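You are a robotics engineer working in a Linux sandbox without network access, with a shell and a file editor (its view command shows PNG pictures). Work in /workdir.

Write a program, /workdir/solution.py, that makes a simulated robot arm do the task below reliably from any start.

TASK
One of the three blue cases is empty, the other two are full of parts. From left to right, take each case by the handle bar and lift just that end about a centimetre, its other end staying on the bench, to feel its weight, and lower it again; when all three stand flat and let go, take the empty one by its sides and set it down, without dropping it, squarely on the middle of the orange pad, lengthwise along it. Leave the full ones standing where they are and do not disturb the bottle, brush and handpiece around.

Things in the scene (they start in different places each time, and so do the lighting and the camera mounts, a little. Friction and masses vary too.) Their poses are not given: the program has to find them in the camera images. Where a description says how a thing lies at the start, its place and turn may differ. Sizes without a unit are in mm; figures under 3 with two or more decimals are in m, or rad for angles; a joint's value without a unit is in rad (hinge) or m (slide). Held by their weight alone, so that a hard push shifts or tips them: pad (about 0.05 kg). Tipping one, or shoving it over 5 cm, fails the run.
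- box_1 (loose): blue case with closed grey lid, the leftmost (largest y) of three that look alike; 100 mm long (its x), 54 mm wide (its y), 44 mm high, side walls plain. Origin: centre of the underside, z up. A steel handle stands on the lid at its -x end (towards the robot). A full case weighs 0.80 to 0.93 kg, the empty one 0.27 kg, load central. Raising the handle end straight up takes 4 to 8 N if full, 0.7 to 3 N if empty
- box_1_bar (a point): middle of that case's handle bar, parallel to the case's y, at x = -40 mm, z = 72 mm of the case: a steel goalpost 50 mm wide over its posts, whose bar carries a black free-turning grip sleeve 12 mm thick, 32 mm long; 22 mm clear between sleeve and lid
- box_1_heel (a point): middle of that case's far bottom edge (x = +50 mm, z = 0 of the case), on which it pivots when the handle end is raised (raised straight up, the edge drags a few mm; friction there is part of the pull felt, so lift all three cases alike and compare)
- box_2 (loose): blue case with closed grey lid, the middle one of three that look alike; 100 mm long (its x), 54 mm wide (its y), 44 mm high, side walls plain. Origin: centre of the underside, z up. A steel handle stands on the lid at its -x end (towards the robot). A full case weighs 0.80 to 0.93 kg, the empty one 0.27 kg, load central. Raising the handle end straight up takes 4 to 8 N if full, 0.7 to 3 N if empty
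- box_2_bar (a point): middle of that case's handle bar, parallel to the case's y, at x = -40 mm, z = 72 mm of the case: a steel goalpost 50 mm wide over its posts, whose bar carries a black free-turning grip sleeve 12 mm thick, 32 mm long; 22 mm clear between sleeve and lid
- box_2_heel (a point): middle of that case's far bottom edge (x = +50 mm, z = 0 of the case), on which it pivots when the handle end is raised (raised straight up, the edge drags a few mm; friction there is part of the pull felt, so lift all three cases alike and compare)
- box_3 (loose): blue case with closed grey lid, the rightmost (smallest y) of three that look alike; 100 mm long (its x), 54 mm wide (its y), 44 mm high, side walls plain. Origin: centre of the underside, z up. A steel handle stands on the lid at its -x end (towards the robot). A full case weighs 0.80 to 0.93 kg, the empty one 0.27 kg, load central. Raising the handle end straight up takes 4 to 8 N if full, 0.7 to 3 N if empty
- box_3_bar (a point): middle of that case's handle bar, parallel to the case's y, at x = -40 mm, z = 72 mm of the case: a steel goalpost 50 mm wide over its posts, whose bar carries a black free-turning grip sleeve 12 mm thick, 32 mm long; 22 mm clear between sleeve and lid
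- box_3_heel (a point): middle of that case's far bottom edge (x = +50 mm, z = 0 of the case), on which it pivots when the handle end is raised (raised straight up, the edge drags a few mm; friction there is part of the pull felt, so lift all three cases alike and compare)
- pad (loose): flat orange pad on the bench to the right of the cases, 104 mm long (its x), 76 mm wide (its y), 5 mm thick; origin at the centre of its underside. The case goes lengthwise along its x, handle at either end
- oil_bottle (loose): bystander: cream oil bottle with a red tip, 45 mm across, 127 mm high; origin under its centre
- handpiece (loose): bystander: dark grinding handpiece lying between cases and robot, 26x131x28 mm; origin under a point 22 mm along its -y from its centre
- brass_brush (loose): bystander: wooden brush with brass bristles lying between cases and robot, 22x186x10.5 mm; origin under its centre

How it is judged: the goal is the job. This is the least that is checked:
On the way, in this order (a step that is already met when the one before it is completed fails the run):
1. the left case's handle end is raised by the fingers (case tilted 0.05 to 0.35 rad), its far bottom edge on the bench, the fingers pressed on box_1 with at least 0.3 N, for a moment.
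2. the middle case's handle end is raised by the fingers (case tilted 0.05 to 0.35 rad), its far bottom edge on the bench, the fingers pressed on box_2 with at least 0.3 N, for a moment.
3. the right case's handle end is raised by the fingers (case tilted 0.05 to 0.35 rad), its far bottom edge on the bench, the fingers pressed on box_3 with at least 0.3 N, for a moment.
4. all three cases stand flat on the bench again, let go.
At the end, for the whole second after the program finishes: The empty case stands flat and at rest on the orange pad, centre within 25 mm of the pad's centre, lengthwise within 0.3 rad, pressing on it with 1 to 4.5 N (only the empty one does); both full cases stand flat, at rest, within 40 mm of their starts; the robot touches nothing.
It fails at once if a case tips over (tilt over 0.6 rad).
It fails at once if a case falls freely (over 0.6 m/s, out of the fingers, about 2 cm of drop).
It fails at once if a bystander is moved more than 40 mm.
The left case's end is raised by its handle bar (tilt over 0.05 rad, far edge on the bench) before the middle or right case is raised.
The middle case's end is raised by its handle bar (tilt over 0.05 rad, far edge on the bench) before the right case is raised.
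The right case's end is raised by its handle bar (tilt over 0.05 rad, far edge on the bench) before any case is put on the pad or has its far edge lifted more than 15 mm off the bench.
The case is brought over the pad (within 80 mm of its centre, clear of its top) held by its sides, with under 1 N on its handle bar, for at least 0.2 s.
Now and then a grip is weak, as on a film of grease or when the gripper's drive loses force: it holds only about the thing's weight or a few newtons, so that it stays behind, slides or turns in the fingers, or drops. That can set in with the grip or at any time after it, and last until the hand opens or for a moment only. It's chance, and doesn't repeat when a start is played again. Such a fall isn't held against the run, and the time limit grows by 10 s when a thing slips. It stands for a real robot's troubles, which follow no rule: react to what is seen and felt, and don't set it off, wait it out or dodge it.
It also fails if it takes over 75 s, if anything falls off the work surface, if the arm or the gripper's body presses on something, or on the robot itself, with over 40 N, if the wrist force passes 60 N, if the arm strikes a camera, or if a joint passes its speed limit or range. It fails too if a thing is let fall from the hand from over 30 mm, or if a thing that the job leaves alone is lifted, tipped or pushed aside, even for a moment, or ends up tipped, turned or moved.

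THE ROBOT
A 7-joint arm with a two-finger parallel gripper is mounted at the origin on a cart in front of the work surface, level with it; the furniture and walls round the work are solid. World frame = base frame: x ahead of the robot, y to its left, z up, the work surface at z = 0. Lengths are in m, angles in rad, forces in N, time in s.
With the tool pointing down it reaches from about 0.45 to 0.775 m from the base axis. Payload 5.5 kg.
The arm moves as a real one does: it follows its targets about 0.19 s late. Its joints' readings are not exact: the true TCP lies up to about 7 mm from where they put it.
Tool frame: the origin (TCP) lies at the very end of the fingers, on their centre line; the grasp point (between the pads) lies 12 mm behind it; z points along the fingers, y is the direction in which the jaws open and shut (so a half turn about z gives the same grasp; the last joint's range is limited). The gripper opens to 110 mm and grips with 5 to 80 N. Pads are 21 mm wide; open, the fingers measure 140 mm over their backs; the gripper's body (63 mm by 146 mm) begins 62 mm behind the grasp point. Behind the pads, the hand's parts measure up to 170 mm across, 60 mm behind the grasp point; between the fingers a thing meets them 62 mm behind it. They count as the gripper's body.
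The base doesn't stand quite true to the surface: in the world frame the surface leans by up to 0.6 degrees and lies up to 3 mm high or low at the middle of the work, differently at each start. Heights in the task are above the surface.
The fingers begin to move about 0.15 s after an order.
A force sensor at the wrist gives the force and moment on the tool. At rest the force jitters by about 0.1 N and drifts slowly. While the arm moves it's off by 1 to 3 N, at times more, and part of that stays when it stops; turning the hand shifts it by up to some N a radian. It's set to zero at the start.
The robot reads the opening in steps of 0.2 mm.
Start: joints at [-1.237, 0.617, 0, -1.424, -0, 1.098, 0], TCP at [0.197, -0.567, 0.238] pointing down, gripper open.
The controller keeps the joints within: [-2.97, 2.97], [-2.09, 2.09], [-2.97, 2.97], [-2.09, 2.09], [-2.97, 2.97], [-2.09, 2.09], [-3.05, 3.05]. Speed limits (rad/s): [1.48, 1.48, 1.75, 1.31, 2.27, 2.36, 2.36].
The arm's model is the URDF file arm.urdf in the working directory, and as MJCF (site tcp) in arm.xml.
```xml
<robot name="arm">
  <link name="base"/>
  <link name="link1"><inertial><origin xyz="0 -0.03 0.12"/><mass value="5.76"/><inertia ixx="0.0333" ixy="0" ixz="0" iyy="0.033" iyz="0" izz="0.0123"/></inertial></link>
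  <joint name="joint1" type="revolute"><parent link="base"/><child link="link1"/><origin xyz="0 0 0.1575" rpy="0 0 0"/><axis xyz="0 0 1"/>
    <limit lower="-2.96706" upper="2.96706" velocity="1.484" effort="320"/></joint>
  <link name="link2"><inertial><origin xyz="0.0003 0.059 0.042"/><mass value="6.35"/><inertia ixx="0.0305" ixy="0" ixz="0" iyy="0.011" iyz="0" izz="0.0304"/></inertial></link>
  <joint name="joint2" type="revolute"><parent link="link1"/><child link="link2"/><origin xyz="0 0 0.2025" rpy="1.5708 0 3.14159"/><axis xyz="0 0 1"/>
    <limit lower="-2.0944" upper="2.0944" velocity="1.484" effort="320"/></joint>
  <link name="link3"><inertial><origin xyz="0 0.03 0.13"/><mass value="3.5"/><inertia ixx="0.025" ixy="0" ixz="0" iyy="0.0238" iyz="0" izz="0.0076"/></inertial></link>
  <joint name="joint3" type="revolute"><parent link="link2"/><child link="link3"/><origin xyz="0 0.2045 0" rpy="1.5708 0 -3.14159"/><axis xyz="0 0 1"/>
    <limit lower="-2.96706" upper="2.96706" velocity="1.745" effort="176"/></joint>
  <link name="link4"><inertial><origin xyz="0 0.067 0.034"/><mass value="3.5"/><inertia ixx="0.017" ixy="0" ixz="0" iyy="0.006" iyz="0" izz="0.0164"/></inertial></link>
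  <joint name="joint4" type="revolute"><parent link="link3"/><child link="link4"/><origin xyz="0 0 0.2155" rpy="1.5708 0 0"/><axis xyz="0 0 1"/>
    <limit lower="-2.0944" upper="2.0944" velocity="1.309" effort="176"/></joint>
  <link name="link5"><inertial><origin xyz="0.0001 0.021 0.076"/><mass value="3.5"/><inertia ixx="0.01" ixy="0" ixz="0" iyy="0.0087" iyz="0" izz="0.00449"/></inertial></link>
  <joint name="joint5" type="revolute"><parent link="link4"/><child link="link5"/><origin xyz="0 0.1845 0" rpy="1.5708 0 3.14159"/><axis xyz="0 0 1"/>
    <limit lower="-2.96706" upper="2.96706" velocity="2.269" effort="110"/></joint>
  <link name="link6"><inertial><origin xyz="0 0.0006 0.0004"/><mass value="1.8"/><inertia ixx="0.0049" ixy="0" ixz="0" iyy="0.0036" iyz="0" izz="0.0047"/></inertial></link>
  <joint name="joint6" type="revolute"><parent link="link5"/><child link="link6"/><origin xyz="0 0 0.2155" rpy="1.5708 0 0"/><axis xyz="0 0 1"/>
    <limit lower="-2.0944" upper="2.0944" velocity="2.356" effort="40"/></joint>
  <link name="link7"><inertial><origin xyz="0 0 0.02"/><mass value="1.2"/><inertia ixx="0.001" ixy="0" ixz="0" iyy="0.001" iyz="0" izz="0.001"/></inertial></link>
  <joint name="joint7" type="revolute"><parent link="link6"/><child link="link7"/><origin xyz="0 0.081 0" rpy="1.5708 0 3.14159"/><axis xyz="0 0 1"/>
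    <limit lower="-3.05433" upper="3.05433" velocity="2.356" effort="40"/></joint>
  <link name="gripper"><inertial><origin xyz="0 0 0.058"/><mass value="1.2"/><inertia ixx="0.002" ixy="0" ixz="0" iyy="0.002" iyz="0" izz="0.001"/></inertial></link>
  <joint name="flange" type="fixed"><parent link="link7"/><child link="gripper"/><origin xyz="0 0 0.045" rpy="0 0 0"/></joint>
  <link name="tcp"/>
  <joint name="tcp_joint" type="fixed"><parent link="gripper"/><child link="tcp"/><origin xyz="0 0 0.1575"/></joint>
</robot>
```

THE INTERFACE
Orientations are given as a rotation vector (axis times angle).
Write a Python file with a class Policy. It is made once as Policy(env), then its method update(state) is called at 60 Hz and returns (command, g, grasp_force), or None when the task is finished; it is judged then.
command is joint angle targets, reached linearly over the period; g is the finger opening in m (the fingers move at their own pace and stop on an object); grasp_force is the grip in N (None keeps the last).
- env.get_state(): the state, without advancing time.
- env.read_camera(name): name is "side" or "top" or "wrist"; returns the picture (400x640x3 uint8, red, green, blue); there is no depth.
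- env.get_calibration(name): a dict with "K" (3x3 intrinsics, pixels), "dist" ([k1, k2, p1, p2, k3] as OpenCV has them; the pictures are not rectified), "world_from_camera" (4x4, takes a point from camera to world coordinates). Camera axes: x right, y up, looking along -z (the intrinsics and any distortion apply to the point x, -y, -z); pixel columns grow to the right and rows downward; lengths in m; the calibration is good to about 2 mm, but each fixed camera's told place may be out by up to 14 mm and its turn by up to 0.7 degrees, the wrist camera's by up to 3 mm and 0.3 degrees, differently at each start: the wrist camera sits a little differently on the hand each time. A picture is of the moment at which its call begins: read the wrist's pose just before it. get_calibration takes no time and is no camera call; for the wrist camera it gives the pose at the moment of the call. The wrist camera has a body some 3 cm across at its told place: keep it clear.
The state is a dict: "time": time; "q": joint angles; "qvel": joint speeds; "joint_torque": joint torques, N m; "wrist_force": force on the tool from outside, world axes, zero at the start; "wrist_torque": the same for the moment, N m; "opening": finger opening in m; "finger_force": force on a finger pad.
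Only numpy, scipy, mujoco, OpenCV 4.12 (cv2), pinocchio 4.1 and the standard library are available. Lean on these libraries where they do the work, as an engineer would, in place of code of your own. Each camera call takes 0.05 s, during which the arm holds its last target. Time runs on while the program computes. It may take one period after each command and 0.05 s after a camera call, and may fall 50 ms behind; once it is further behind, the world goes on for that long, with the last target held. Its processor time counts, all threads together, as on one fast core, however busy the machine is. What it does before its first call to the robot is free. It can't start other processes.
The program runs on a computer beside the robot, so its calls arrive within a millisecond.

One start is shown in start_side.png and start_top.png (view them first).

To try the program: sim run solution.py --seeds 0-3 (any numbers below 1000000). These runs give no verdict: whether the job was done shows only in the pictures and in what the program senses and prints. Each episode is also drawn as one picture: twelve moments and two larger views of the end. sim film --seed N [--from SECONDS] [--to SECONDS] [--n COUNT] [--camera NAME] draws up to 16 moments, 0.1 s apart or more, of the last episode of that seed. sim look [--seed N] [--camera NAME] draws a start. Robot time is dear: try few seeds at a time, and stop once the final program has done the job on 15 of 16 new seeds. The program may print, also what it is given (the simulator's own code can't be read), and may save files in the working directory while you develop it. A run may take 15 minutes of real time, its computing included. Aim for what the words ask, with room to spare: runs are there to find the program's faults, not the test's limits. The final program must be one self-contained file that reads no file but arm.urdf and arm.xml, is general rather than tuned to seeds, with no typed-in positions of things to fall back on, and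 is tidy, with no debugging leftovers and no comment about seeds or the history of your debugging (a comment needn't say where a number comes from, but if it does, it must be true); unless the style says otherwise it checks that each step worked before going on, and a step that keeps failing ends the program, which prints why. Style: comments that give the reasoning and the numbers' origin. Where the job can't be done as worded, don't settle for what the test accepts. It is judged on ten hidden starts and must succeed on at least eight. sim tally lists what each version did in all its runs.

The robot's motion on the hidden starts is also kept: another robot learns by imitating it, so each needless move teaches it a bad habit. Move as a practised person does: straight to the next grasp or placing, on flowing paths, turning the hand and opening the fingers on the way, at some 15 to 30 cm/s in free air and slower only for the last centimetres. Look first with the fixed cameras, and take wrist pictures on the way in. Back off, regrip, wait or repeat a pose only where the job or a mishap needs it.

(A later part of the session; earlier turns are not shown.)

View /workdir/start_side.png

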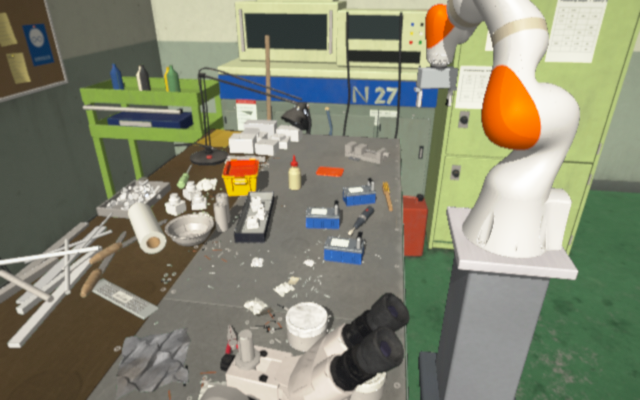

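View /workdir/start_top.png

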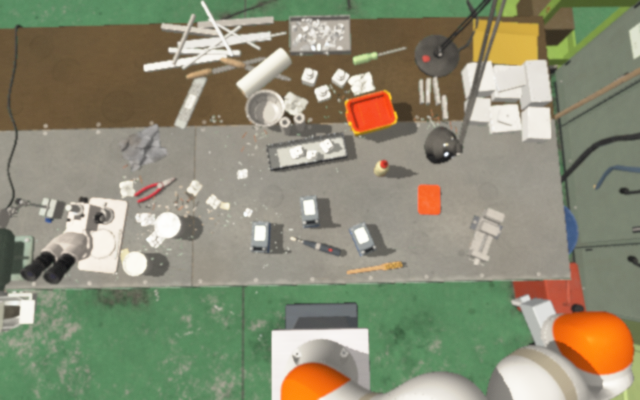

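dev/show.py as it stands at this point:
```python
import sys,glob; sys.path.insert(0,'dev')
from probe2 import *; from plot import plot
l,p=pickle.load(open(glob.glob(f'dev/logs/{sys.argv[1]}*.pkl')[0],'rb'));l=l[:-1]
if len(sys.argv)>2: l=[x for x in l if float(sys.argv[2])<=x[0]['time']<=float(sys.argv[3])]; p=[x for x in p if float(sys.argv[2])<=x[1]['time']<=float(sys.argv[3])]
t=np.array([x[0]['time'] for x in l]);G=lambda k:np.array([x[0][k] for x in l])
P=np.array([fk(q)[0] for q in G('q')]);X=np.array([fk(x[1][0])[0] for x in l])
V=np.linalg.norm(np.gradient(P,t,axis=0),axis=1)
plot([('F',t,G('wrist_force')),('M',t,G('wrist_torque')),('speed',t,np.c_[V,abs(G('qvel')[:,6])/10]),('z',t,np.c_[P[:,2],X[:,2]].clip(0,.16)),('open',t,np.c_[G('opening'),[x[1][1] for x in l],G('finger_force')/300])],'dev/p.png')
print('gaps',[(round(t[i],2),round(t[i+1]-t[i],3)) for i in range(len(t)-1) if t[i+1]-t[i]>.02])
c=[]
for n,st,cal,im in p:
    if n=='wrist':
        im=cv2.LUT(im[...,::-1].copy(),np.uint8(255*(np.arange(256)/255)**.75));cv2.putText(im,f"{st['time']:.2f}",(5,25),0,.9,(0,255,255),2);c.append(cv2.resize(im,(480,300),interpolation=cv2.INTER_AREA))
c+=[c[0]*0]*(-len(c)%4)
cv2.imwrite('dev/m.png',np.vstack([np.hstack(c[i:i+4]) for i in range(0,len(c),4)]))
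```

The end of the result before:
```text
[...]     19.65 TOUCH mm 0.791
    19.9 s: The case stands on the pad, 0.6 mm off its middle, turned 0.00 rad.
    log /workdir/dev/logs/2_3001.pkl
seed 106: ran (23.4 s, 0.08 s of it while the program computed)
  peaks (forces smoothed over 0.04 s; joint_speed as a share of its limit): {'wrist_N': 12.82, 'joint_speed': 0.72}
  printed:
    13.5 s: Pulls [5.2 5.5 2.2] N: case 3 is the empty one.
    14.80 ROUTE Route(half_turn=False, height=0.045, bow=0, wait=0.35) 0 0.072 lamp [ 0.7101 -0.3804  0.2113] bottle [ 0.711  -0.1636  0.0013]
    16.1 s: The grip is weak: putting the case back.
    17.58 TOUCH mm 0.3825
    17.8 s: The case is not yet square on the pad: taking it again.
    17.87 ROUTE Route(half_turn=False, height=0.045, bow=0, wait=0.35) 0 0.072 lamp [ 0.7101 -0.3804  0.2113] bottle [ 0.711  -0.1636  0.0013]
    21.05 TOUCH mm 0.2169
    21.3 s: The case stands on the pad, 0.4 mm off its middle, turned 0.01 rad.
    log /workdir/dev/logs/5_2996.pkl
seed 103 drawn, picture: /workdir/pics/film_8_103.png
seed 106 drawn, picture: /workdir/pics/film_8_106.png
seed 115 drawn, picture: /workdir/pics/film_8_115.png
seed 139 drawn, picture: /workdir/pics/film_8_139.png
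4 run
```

```bash
cd /workdir; cat dev/logs/4_*.txt; echo; cat dev/logs/3_*.txt; echo; tail -18 dev/logs/5_*.txt; python3 dev/show.py 4_; cp dev/m.png dev/m2.png; python3 dev/show.py 5_ 13 30; sim tally
```

View /workdir/dev/m2.png

View /workdir/dev/m.png

View /workdir/dev/p.png

```text
1.77 <lam [ 0.0009 -0.0009  0.0013  0.      0.      0.    ] 1.00 d [ 0.93 -0.95  1.34  0.    0.    0.  ]
1.77 pad_ [ 0.5971 -0.3482  0.     -0.0403  0.      0.    ] 0.00 d [0. 0. 0. 0. 0. 0.]
3.76 case [ 0.5686  0.2608  0.0024  0.1346 -0.002   0.0011] 0.97 d [-2.42 -0.19  2.4  -0.07 -0.    0.  ]
5.83 case [0.5694 0.2611 0.008  0.134  0.1131 0.0041] 0.99 d [ 0.47  0.24 -0.25 -0.   -0.    0.  ]
5.83 TILT 0.113
6.67 case [ 0.5689  0.2609  0.0024  0.1337 -0.0034  0.0036] 0.96 d [-1.18 -1.36 -0.02  0.1  -0.    0.  ]
7.28 case [ 0.5712  0.1659  0.0012  0.0507 -0.0034  0.0004] 1.00 d [ 1.61  0.1  -1.18  0.05 -0.    0.  ]
8.99 case [0.5721 0.1658 0.0077 0.0528 0.1093 0.0044] 1.00 d [ 0.56 -0.09  0.68  0.   -0.01  0.  ]
8.99 TILT 0.1158
9.84 case [ 0.5715  0.1658  0.0018  0.0549 -0.0037  0.0028] 0.93 d [ 0.32 -1.59  0.59  0.1  -0.    0.  ]
11.34 case [ 0.5994 -0.1583  0.0016  0.3752 -0.0036 -0.0004] 1.00 d [-2.78  0.24  0.38 -0.02 -0.   -0.  ]
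13.04 case [ 0.6003 -0.1584  0.0078  0.3742  0.1108 -0.0037] 1.00 d [ 0.58 -0.17  0.33 -0.   -0.01 -0.  ]
13.04 TILT 0.1148
13.89 case [ 0.5998 -0.1586  0.0021  0.3747 -0.0024 -0.0015] 1.00 d [-1.11 -1.74  0.52  0.1  -0.   -0.  ]
15.76 case [ 0.5693  0.2614  0.0014  0.1375 -0.0009 -0.0005] 1.00 d [-5.12  3.94 -0.97 -0.2  -0.   -0.  ]
16.41 ROUTE Route(half_turn=True, height=0.15, bow=-0.05, wait=0.35) 0 0.064 lamp [ 0.7061 -0.3574  0.21  ] bottle [ 0.7042 -0.2     0.    ]
17.14 case [ 0.0001 -0.     -0.0169 -0.0032 -0.013   0.0025] 1.00 d [ 0.12 -0.01 -0.01 -0.   -0.01  0.  ]
19.26 case [ 0.0002  0.0001 -0.0168 -0.007  -0.0129  0.0043] 1.00 d [ 0.08  0.16  0.07 -0.    0.    0.  ]
19.26 pad_ [ 0.6017 -0.3486  0.0017 -0.0874  0.0001  0.0001] 0.28 d [ 4.61 -0.41  1.72 -0.05  0.    0.  ]
19.26 pad_ [ 0.5995 -0.3737  0.0008 -0.1142 -0.0012  0.0007] 1.00 d [ 0.14 -0.47  0.81  0.   -0.    0.  ]
19.76 case [ 0.0002  0.0001 -0.017  -0.006  -0.0138  0.0043] 1.00 d [ 0.01 -0.01 -0.11  0.   -0.   -0.  ]
20.36 TOUCH mm 1.7894
20.54 case [ 0.5993 -0.3736  0.0066 -3.2527  0.0062  0.002 ] 0.98 d [-0.25  0.04  0.75  0.    0.01  0.  ]

2.10 <lam [-0.0014  0.0005  0.0043 -0.     -0.     -0.    ] 0.97 d [-1.41  0.5   4.33 -0.   -0.   -0.  ]
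2.10 pad_ [ 0.5944 -0.2461  0.     -0.5821  0.      0.    ] 0.00 d [0. 0. 0. 0. 0. 0.]
2.10 pad_ [ 0.5974 -0.2354  0.0024 -0.5872 -0.0001  0.0001] 0.54 d [-0.01 -0.01  2.39  0.01 -0.    0.  ]
3.98 case [ 0.5415  0.3694  0.0017  0.7643 -0.0024  0.0005] 0.90 d [-1.04 -2.56  1.67 -0.04 -0.    0.  ]
6.05 case [ 0.5414  0.3709  0.0073  0.7633  0.1072 -0.0003] 0.91 d [-0.33  1.18 -0.19 -0.   -0.01 -0.  ]
6.05 TILT 0.1093
6.90 case [ 0.541   0.37    0.0022  0.7621 -0.0021 -0.0018] 0.88 d [ 2.57  0.61  0.48 -0.   -0.   -0.  ]
8.27 case [ 0.5492  0.0272  0.0028 -0.2995 -0.0032 -0.0001] 1.00 d [-2.29  0.29  1.08  0.   -0.   -0.  ]
9.97 case [ 0.5496  0.0271  0.0084 -0.3001  0.1158 -0.0032] 1.00 d [ 0.12  0.01 -0.24 -0.   -0.   -0.  ]
9.97 TILT 0.1148
10.82 case [ 0.5494  0.0273  0.0025 -0.2993 -0.0024 -0.0031] 1.00 d [ 1.69 -1.46 -0.22  0.   -0.   -0.  ]
11.45 case [ 0.4937 -0.062   0.0028 -0.4034 -0.0025 -0.0002] 1.00 d [-0.97  1.24  0.02  0.1  -0.   -0.  ]
13.15 case [ 0.4943 -0.0623  0.0085 -0.4024  0.1125 -0.0027] 1.00 d [ 0.25 -0.17 -0.14  0.   -0.   -0.  ]
13.15 TILT 0.1132
14.00 case [ 0.4939 -0.0622  0.0028 -0.4008 -0.0029 -0.002 ] 1.00 d [ 1.68 -1.63  0.01  0.   -0.   -0.  ]
15.83 case [ 0.5413  0.3711  0.0018  0.7631 -0.0017 -0.0007] 1.00 d [-0.75  1.51 -0.38 -0.1  -0.   -0.  ]
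16.18 ROUTE Route(half_turn=False, height=0.105, bow=0, wait=0.35) 0 0.072 lamp [ 0.7024 -0.3901  0.2   ] bottle [ 0.7058 -0.1759  0.    ]
17.22 case [-0.0006  0.     -0.0171 -0.0037 -0.0068  0.0011] 1.00 d [-0.66  0.04 -0.19 -0.   -0.01  0.  ]
19.32 case [-0.0006 -0.     -0.0172  0.0006 -0.0092  0.0032] 1.00 d [ 0.07 -0.07 -0.06  0.   -0.    0.  ]
19.32 pad_ [ 0.5944 -0.2461  0.     -0.5821  0.      0.    ] 0.00 d [0. 0. 0. 0. 0. 0.]
19.32 pad_ [ 0.6065 -0.2413  0.0018 -0.5964 -0.0003  0.0009] 1.00 d [-0.11 -0.29  1.84  0.   -0.    0.  ]
19.73 case [-0.0006  0.0001 -0.0171  0.0002 -0.0086  0.0052] 1.00 d [-0.02  0.09  0.01 -0.    0.    0.  ]
20.43 TOUCH mm 1.2614
20.65 case [ 0.6069 -0.2414  0.0081 -0.5973 -0.0109  0.0008] 1.00 d [ 0.41 -0.08  1.25 -0.   -0.01  0.  ]

10.03 case [ 0.5725  0.0863  0.0048 -0.3437 -0.0049  0.0073] 1.00 d [ 2.06 -2.75 -0.37  0.   -0.    0.01]
10.97 case [ 0.4989 -0.0867  0.0032 -0.4295 -0.0037 -0.0004] 1.00 d [ 2.47  0.17 -1.91 -0.03 -0.   -0.  ]
12.68 case [ 0.5002 -0.0869  0.0085 -0.4318  0.1052  0.0065] 1.00 d [ 0.96  0.01 -0.54 -0.   -0.01  0.01]
12.68 TILT 0.1058
13.53 case [ 0.4994 -0.0866  0.003  -0.4299 -0.0046  0.0066] 1.00 d [ 3.48  1.66 -0.23 -0.   -0.    0.01]
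14.73 case [ 0.4999 -0.0864  0.0022 -0.4271 -0.0007  0.0002] 1.00 d [ 0.97 -0.8  -0.78 -0.1  -0.    0.  ]
14.80 ROUTE Route(half_turn=False, height=0.045, bow=0, wait=0.35) 0 0.072 lamp [ 0.7101 -0.3804  0.2113] bottle [ 0.711  -0.1636  0.0013]
16.10 case [ 0.0003 -0.0001 -0.0212 -0.0004 -0.0202  0.0029] 0.98 d [ 0.32 -0.07 -4.29 -0.   -0.02  0.  ]
16.45 case [ 0.0003 -0.     -0.0212 -0.0003 -0.0198  0.0038] 1.00 d [-0.    0.04  0.01  0.    0.    0.  ]
17.58 TOUCH mm 0.3825
17.80 case [ 0.5002 -0.0868  0.0018 -0.427  -0.0147  0.0028] 1.00 d [ 0.29 -0.39 -0.44  0.   -0.01  0.  ]
17.87 ROUTE Route(half_turn=False, height=0.045, bow=0, wait=0.35) 0 0.072 lamp [ 0.7101 -0.3804  0.2113] bottle [ 0.711  -0.1636  0.0013]
18.90 case [ 0.0003 -0.0002 -0.0169 -0.0011 -0.0152  0.0027] 0.98 d [ 0.06 -0.24  0.07 -0.   -0.    0.  ]
19.70 case [ 0.0004 -0.0002 -0.0168 -0.0003 -0.0145  0.0031] 1.00 d [0.04 0.02 0.11 0.   0.   0.  ]
19.70 pad_ [ 0.4512 -0.3754  0.0001 -0.5946 -0.0001  0.0004] 0.87 d [-2.18 -0.17 -1.17  0.   -0.    0.  ]
20.12 case [ 0.0003 -0.0002 -0.0169 -0.0008 -0.0141  0.0033] 0.98 d [-0.06 -0.02 -0.12 -0.    0.    0.  ]
21.05 TOUCH mm 0.2169
21.27 case [ 0.4514 -0.3755  0.0053 -0.5949 -0.0108  0.0015] 0.98 d [ 0.27 -0.1   0.26 -0.   -0.01  0.  ]
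gaps [(np.float64(0.0), np.float64(0.192)), (np.float64(1.78), np.float64(0.067)), (np.float64(3.76), np.float64(0.067)), (np.float64(5.82), np.float64(0.067)), (np.float64(6.68), np.float64(0.067)), (np.float64(7.28), np.float64(0.067)), (np.float64(8.99), np.float64(0.067)), (np.float64(9.84), np.float64(0.067)), (np.float64(11.34), np.float64(0.067)), (np.float64(13.04), np.float64(0.067)), (np.float64(13.89), np.float64(0.067)), (np.float64(15.76), np.float64(0.067)), (np.float64(17.14), np.float64(0.067)), (np.float64(19.26), np.float64(0.067)), (np.float64(19.76), np.float64(0.067)), (np.float64(20.54), np.float64(0.067))]
gaps [(np.float64(13.53), np.float64(0.067)), (np.float64(14.73), np.float64(0.067)), (np.float64(16.1), np.float64(0.067)), (np.float64(16.45), np.float64(0.067)), (np.float64(17.8), np.float64(0.067)), (np.float64(18.9), np.float64(0.067)), (np.float64(19.7), np.float64(0.067)), (np.float64(20.12), np.float64(0.067)), (np.float64(21.27), np.float64(0.067))]
version 1, dev/probe.py: 1 runs, on seeds 0; peak wrist force 0 N, highest fall 0 mm, largest shift of a thing to be left alone 0 mm
version 2, dev/probe2.py: 1 runs, on seeds 0; peak wrist force 4 N, highest fall 0 mm, largest shift of a thing to be left alone 0 mm
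version 3, dev/run.py: 1 runs, on seeds 0; peak wrist force 28 N, highest fall 3 mm, largest shift of a thing to be left alone 472 mm
version 4, dev/run.py: 1 runs, on seeds 7; peak wrist force 23 N, highest fall 3 mm, largest shift of a thing to be left alone 779 mm
version 5, dev/run.py: 4 runs, on seeds 103,106,115,139; peak wrist force 13 N, highest fall 4 mm, largest shift of a thing to be left alone 634 mm
The program as it stands hasn't run.
```

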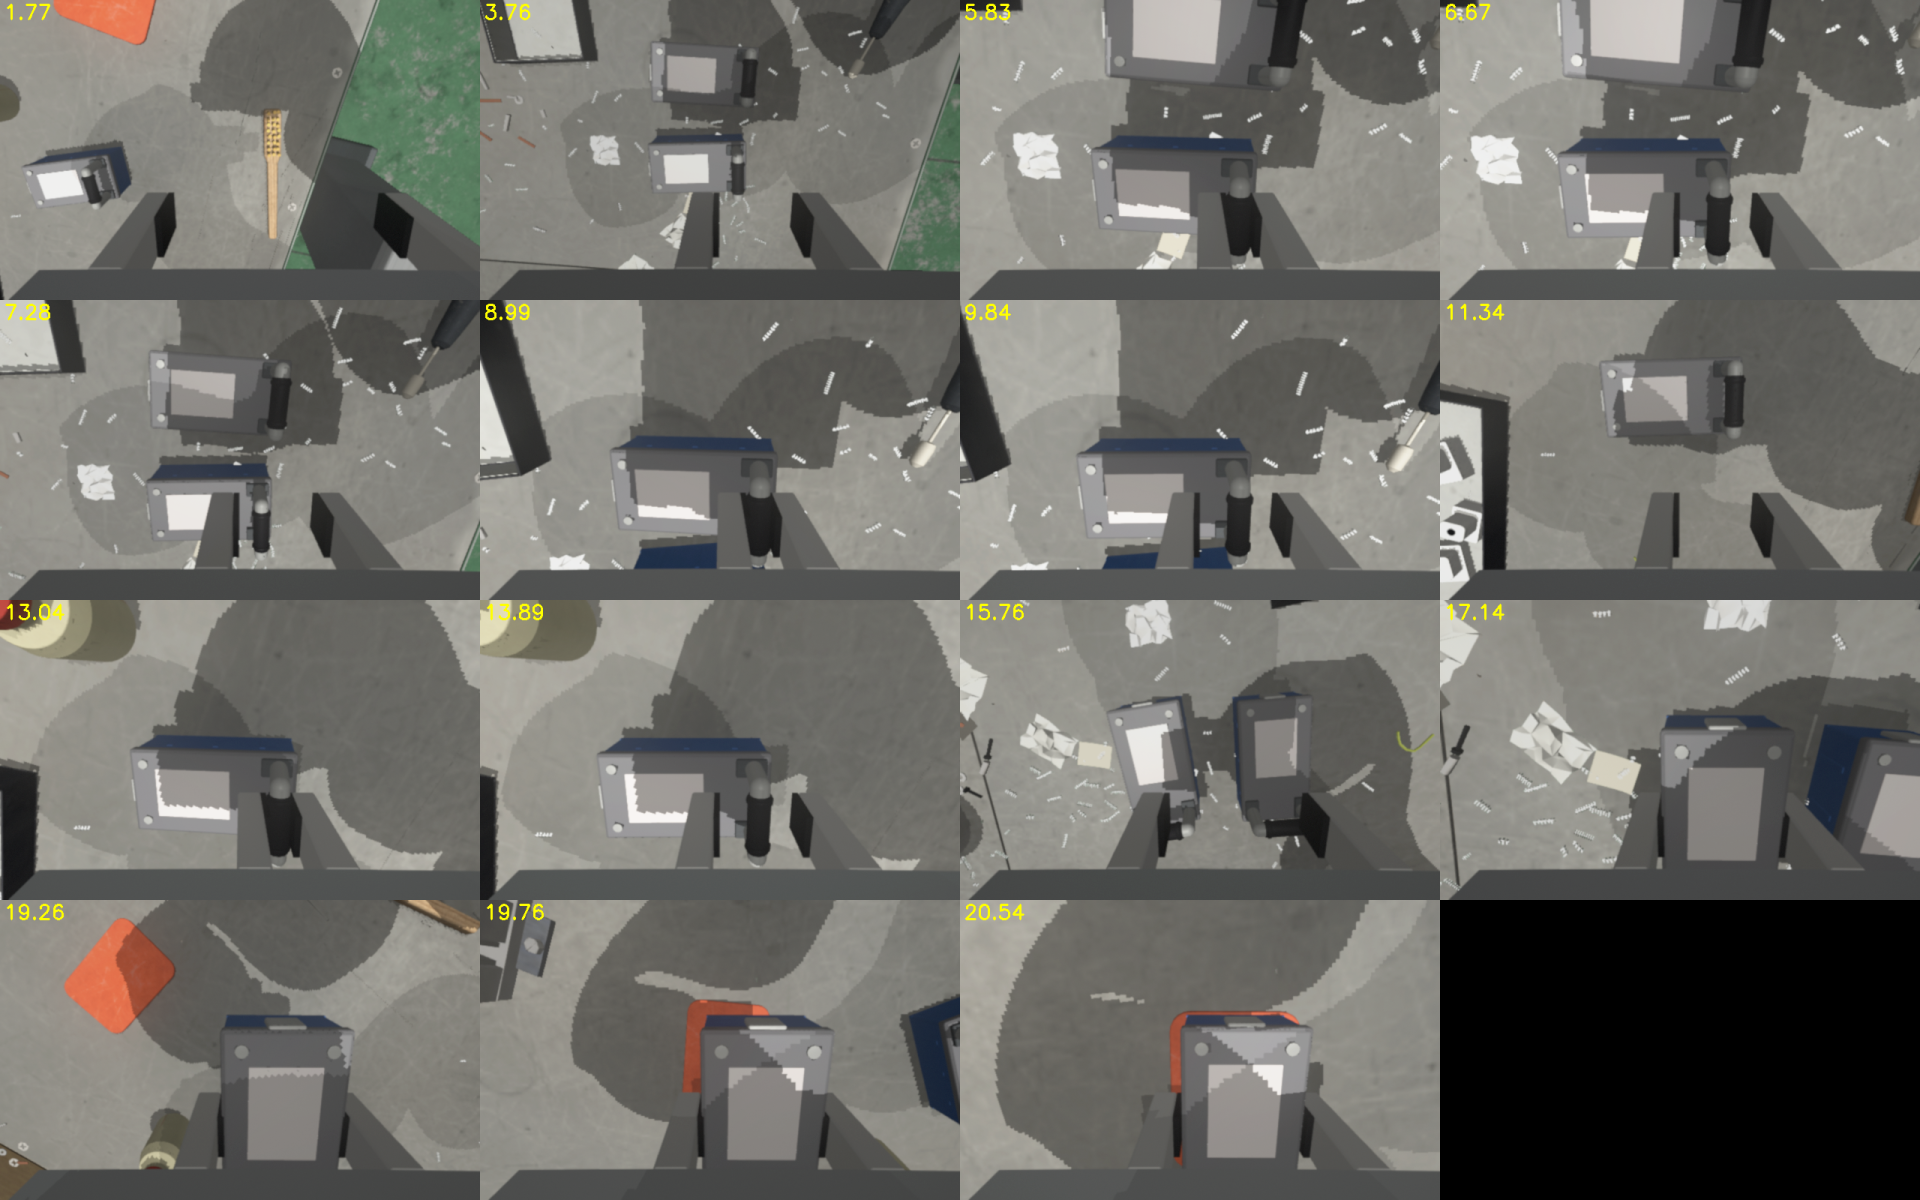

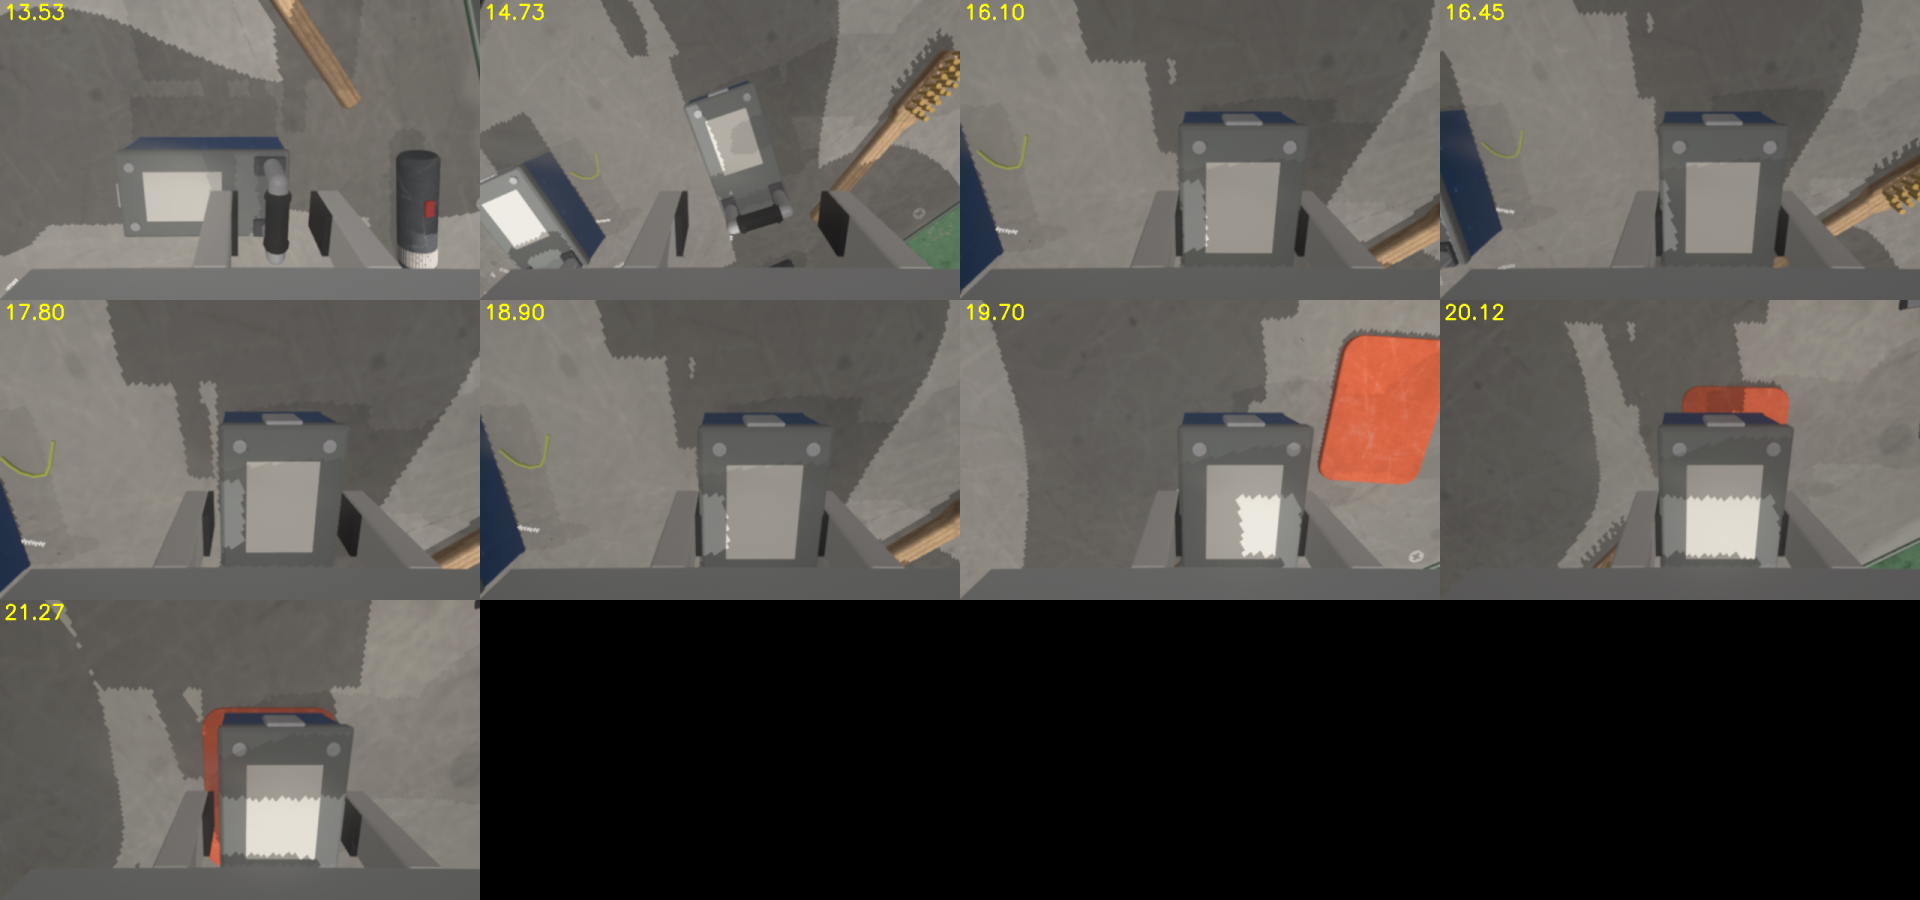

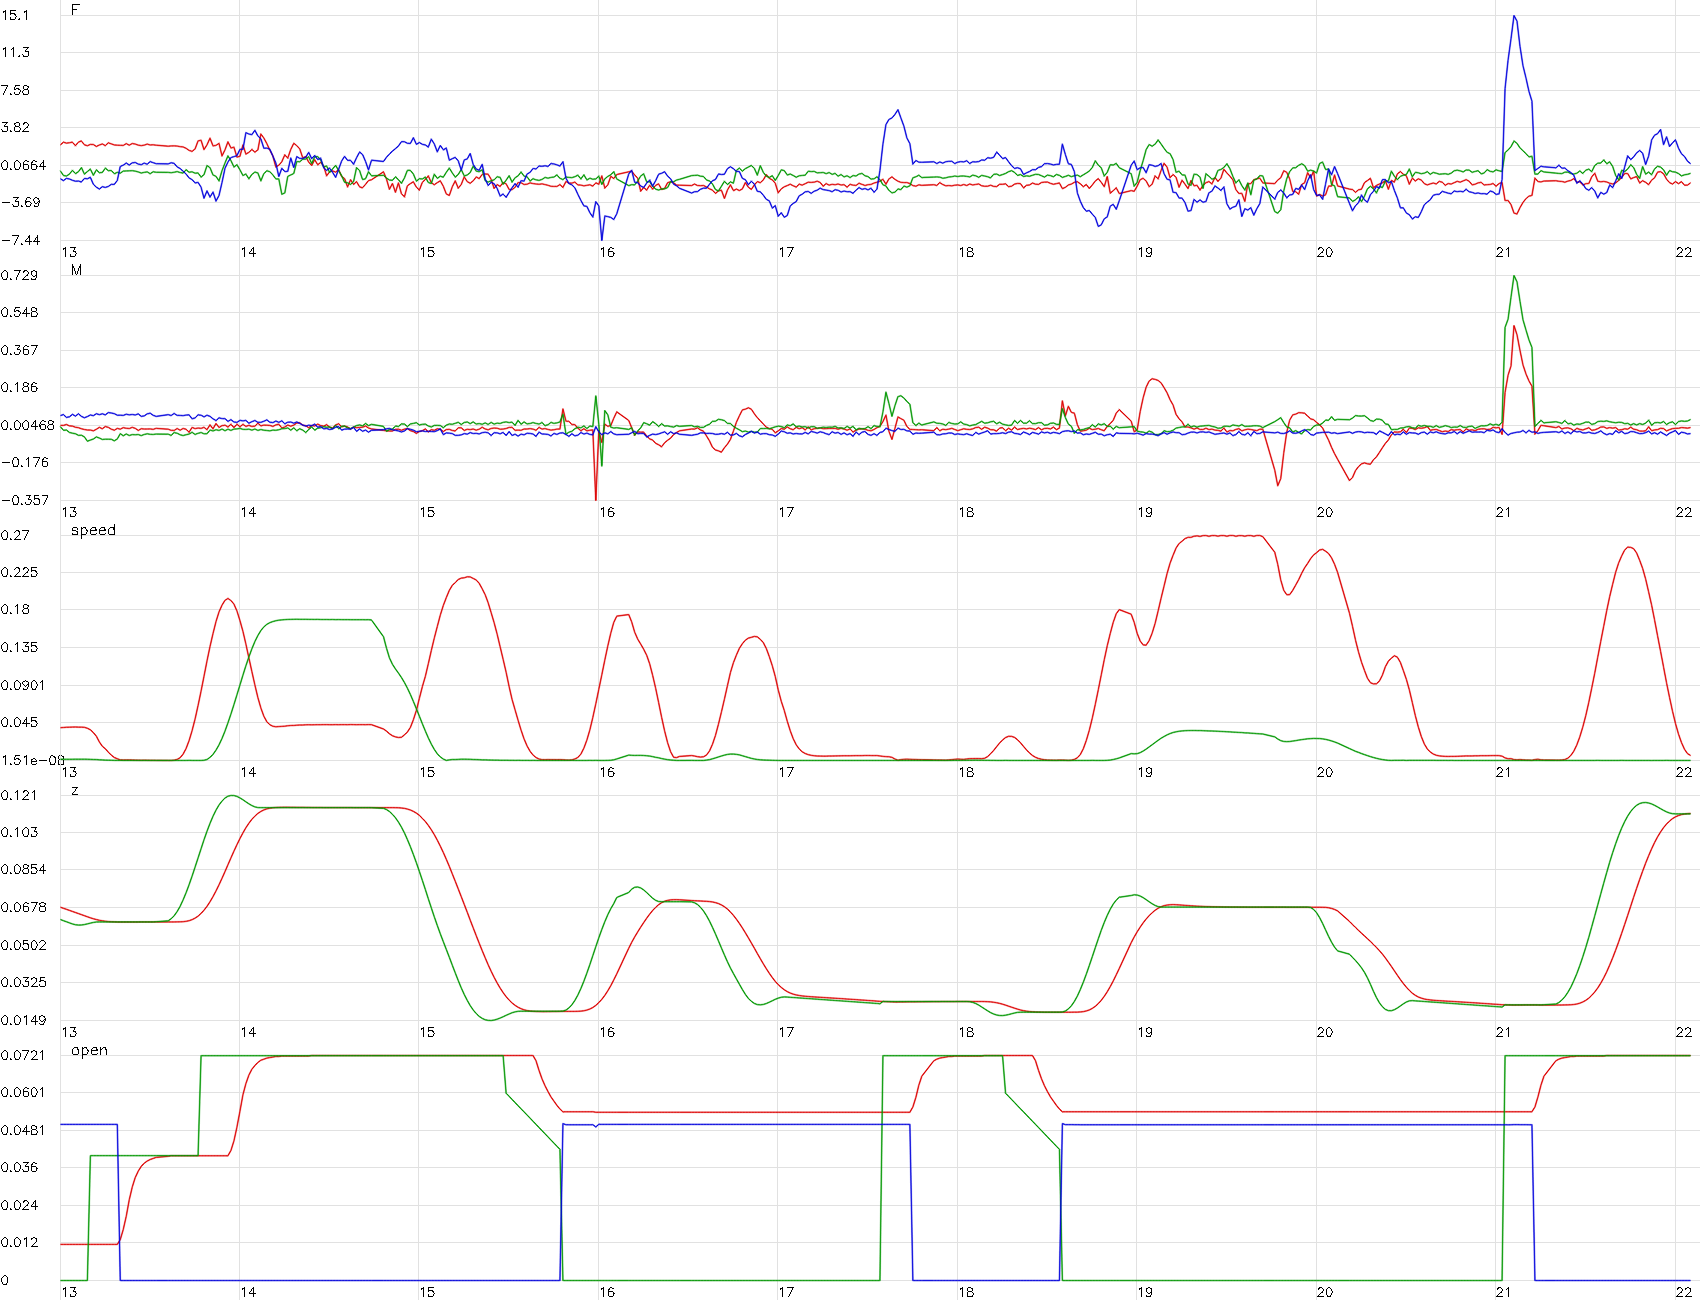

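```bash
cd /workdir; head -3 dev/logs/2_*.txt dev/logs/5_*.txt; grep -h pad_ dev/logs/2_*.txt; python3 dev/show.py 3_ >/dev/null
```

View /workdir/dev/m.png

```text
==> dev/logs/2_3001.txt <==
2.08 <lam [ 0.0011  0.0012 -0.0002  0.     -0.      0.    ] 1.00 d [ 1.13  1.19 -0.17  0.   -0.    0.  ]
2.08 pad_ [ 0.3998 -0.1861  0.0034  0.472   0.0001  0.0003] 0.41 d [ 1.    0.51  3.42 -0.01  0.    0.  ]
2.08 pad_ [ 0.3938 -0.1742  0.0038  0.4705  0.0003  0.0003] 1.00 d [ 0.42 -0.4   3.79  0.    0.    0.  ]

==> dev/logs/5_2996.txt <==
1.52 <lam [-0.0005  0.      0.0004 -0.     -0.     -0.    ] 1.00 d [-0.53  0.03  0.44 -0.   -0.   -0.  ]
1.52 pad_ [ 0.4483 -0.3826  0.0012 -0.5978 -0.      0.0002] 0.44 d [ 3.21 -2.18  1.23 -0.01 -0.    0.  ]
1.52 pad_ [ 0.4533 -0.3752  0.0013 -0.5946 -0.0004 -0.    ] 1.00 d [-0.08  0.02  1.25 -0.   -0.   -0.  ]
2.08 pad_ [ 0.3998 -0.1861  0.0034  0.472   0.0001  0.0003] 0.41 d [ 1.    0.51  3.42 -0.01  0.    0.  ]
2.08 pad_ [ 0.3938 -0.1742  0.0038  0.4705  0.0003  0.0003] 1.00 d [ 0.42 -0.4   3.79  0.    0.    0.  ]
18.48 pad_ [ 0.3938 -0.1742  0.0038  0.4705  0.      0.    ] 0.00 d [0. 0. 0. 0. 0. 0.]
```

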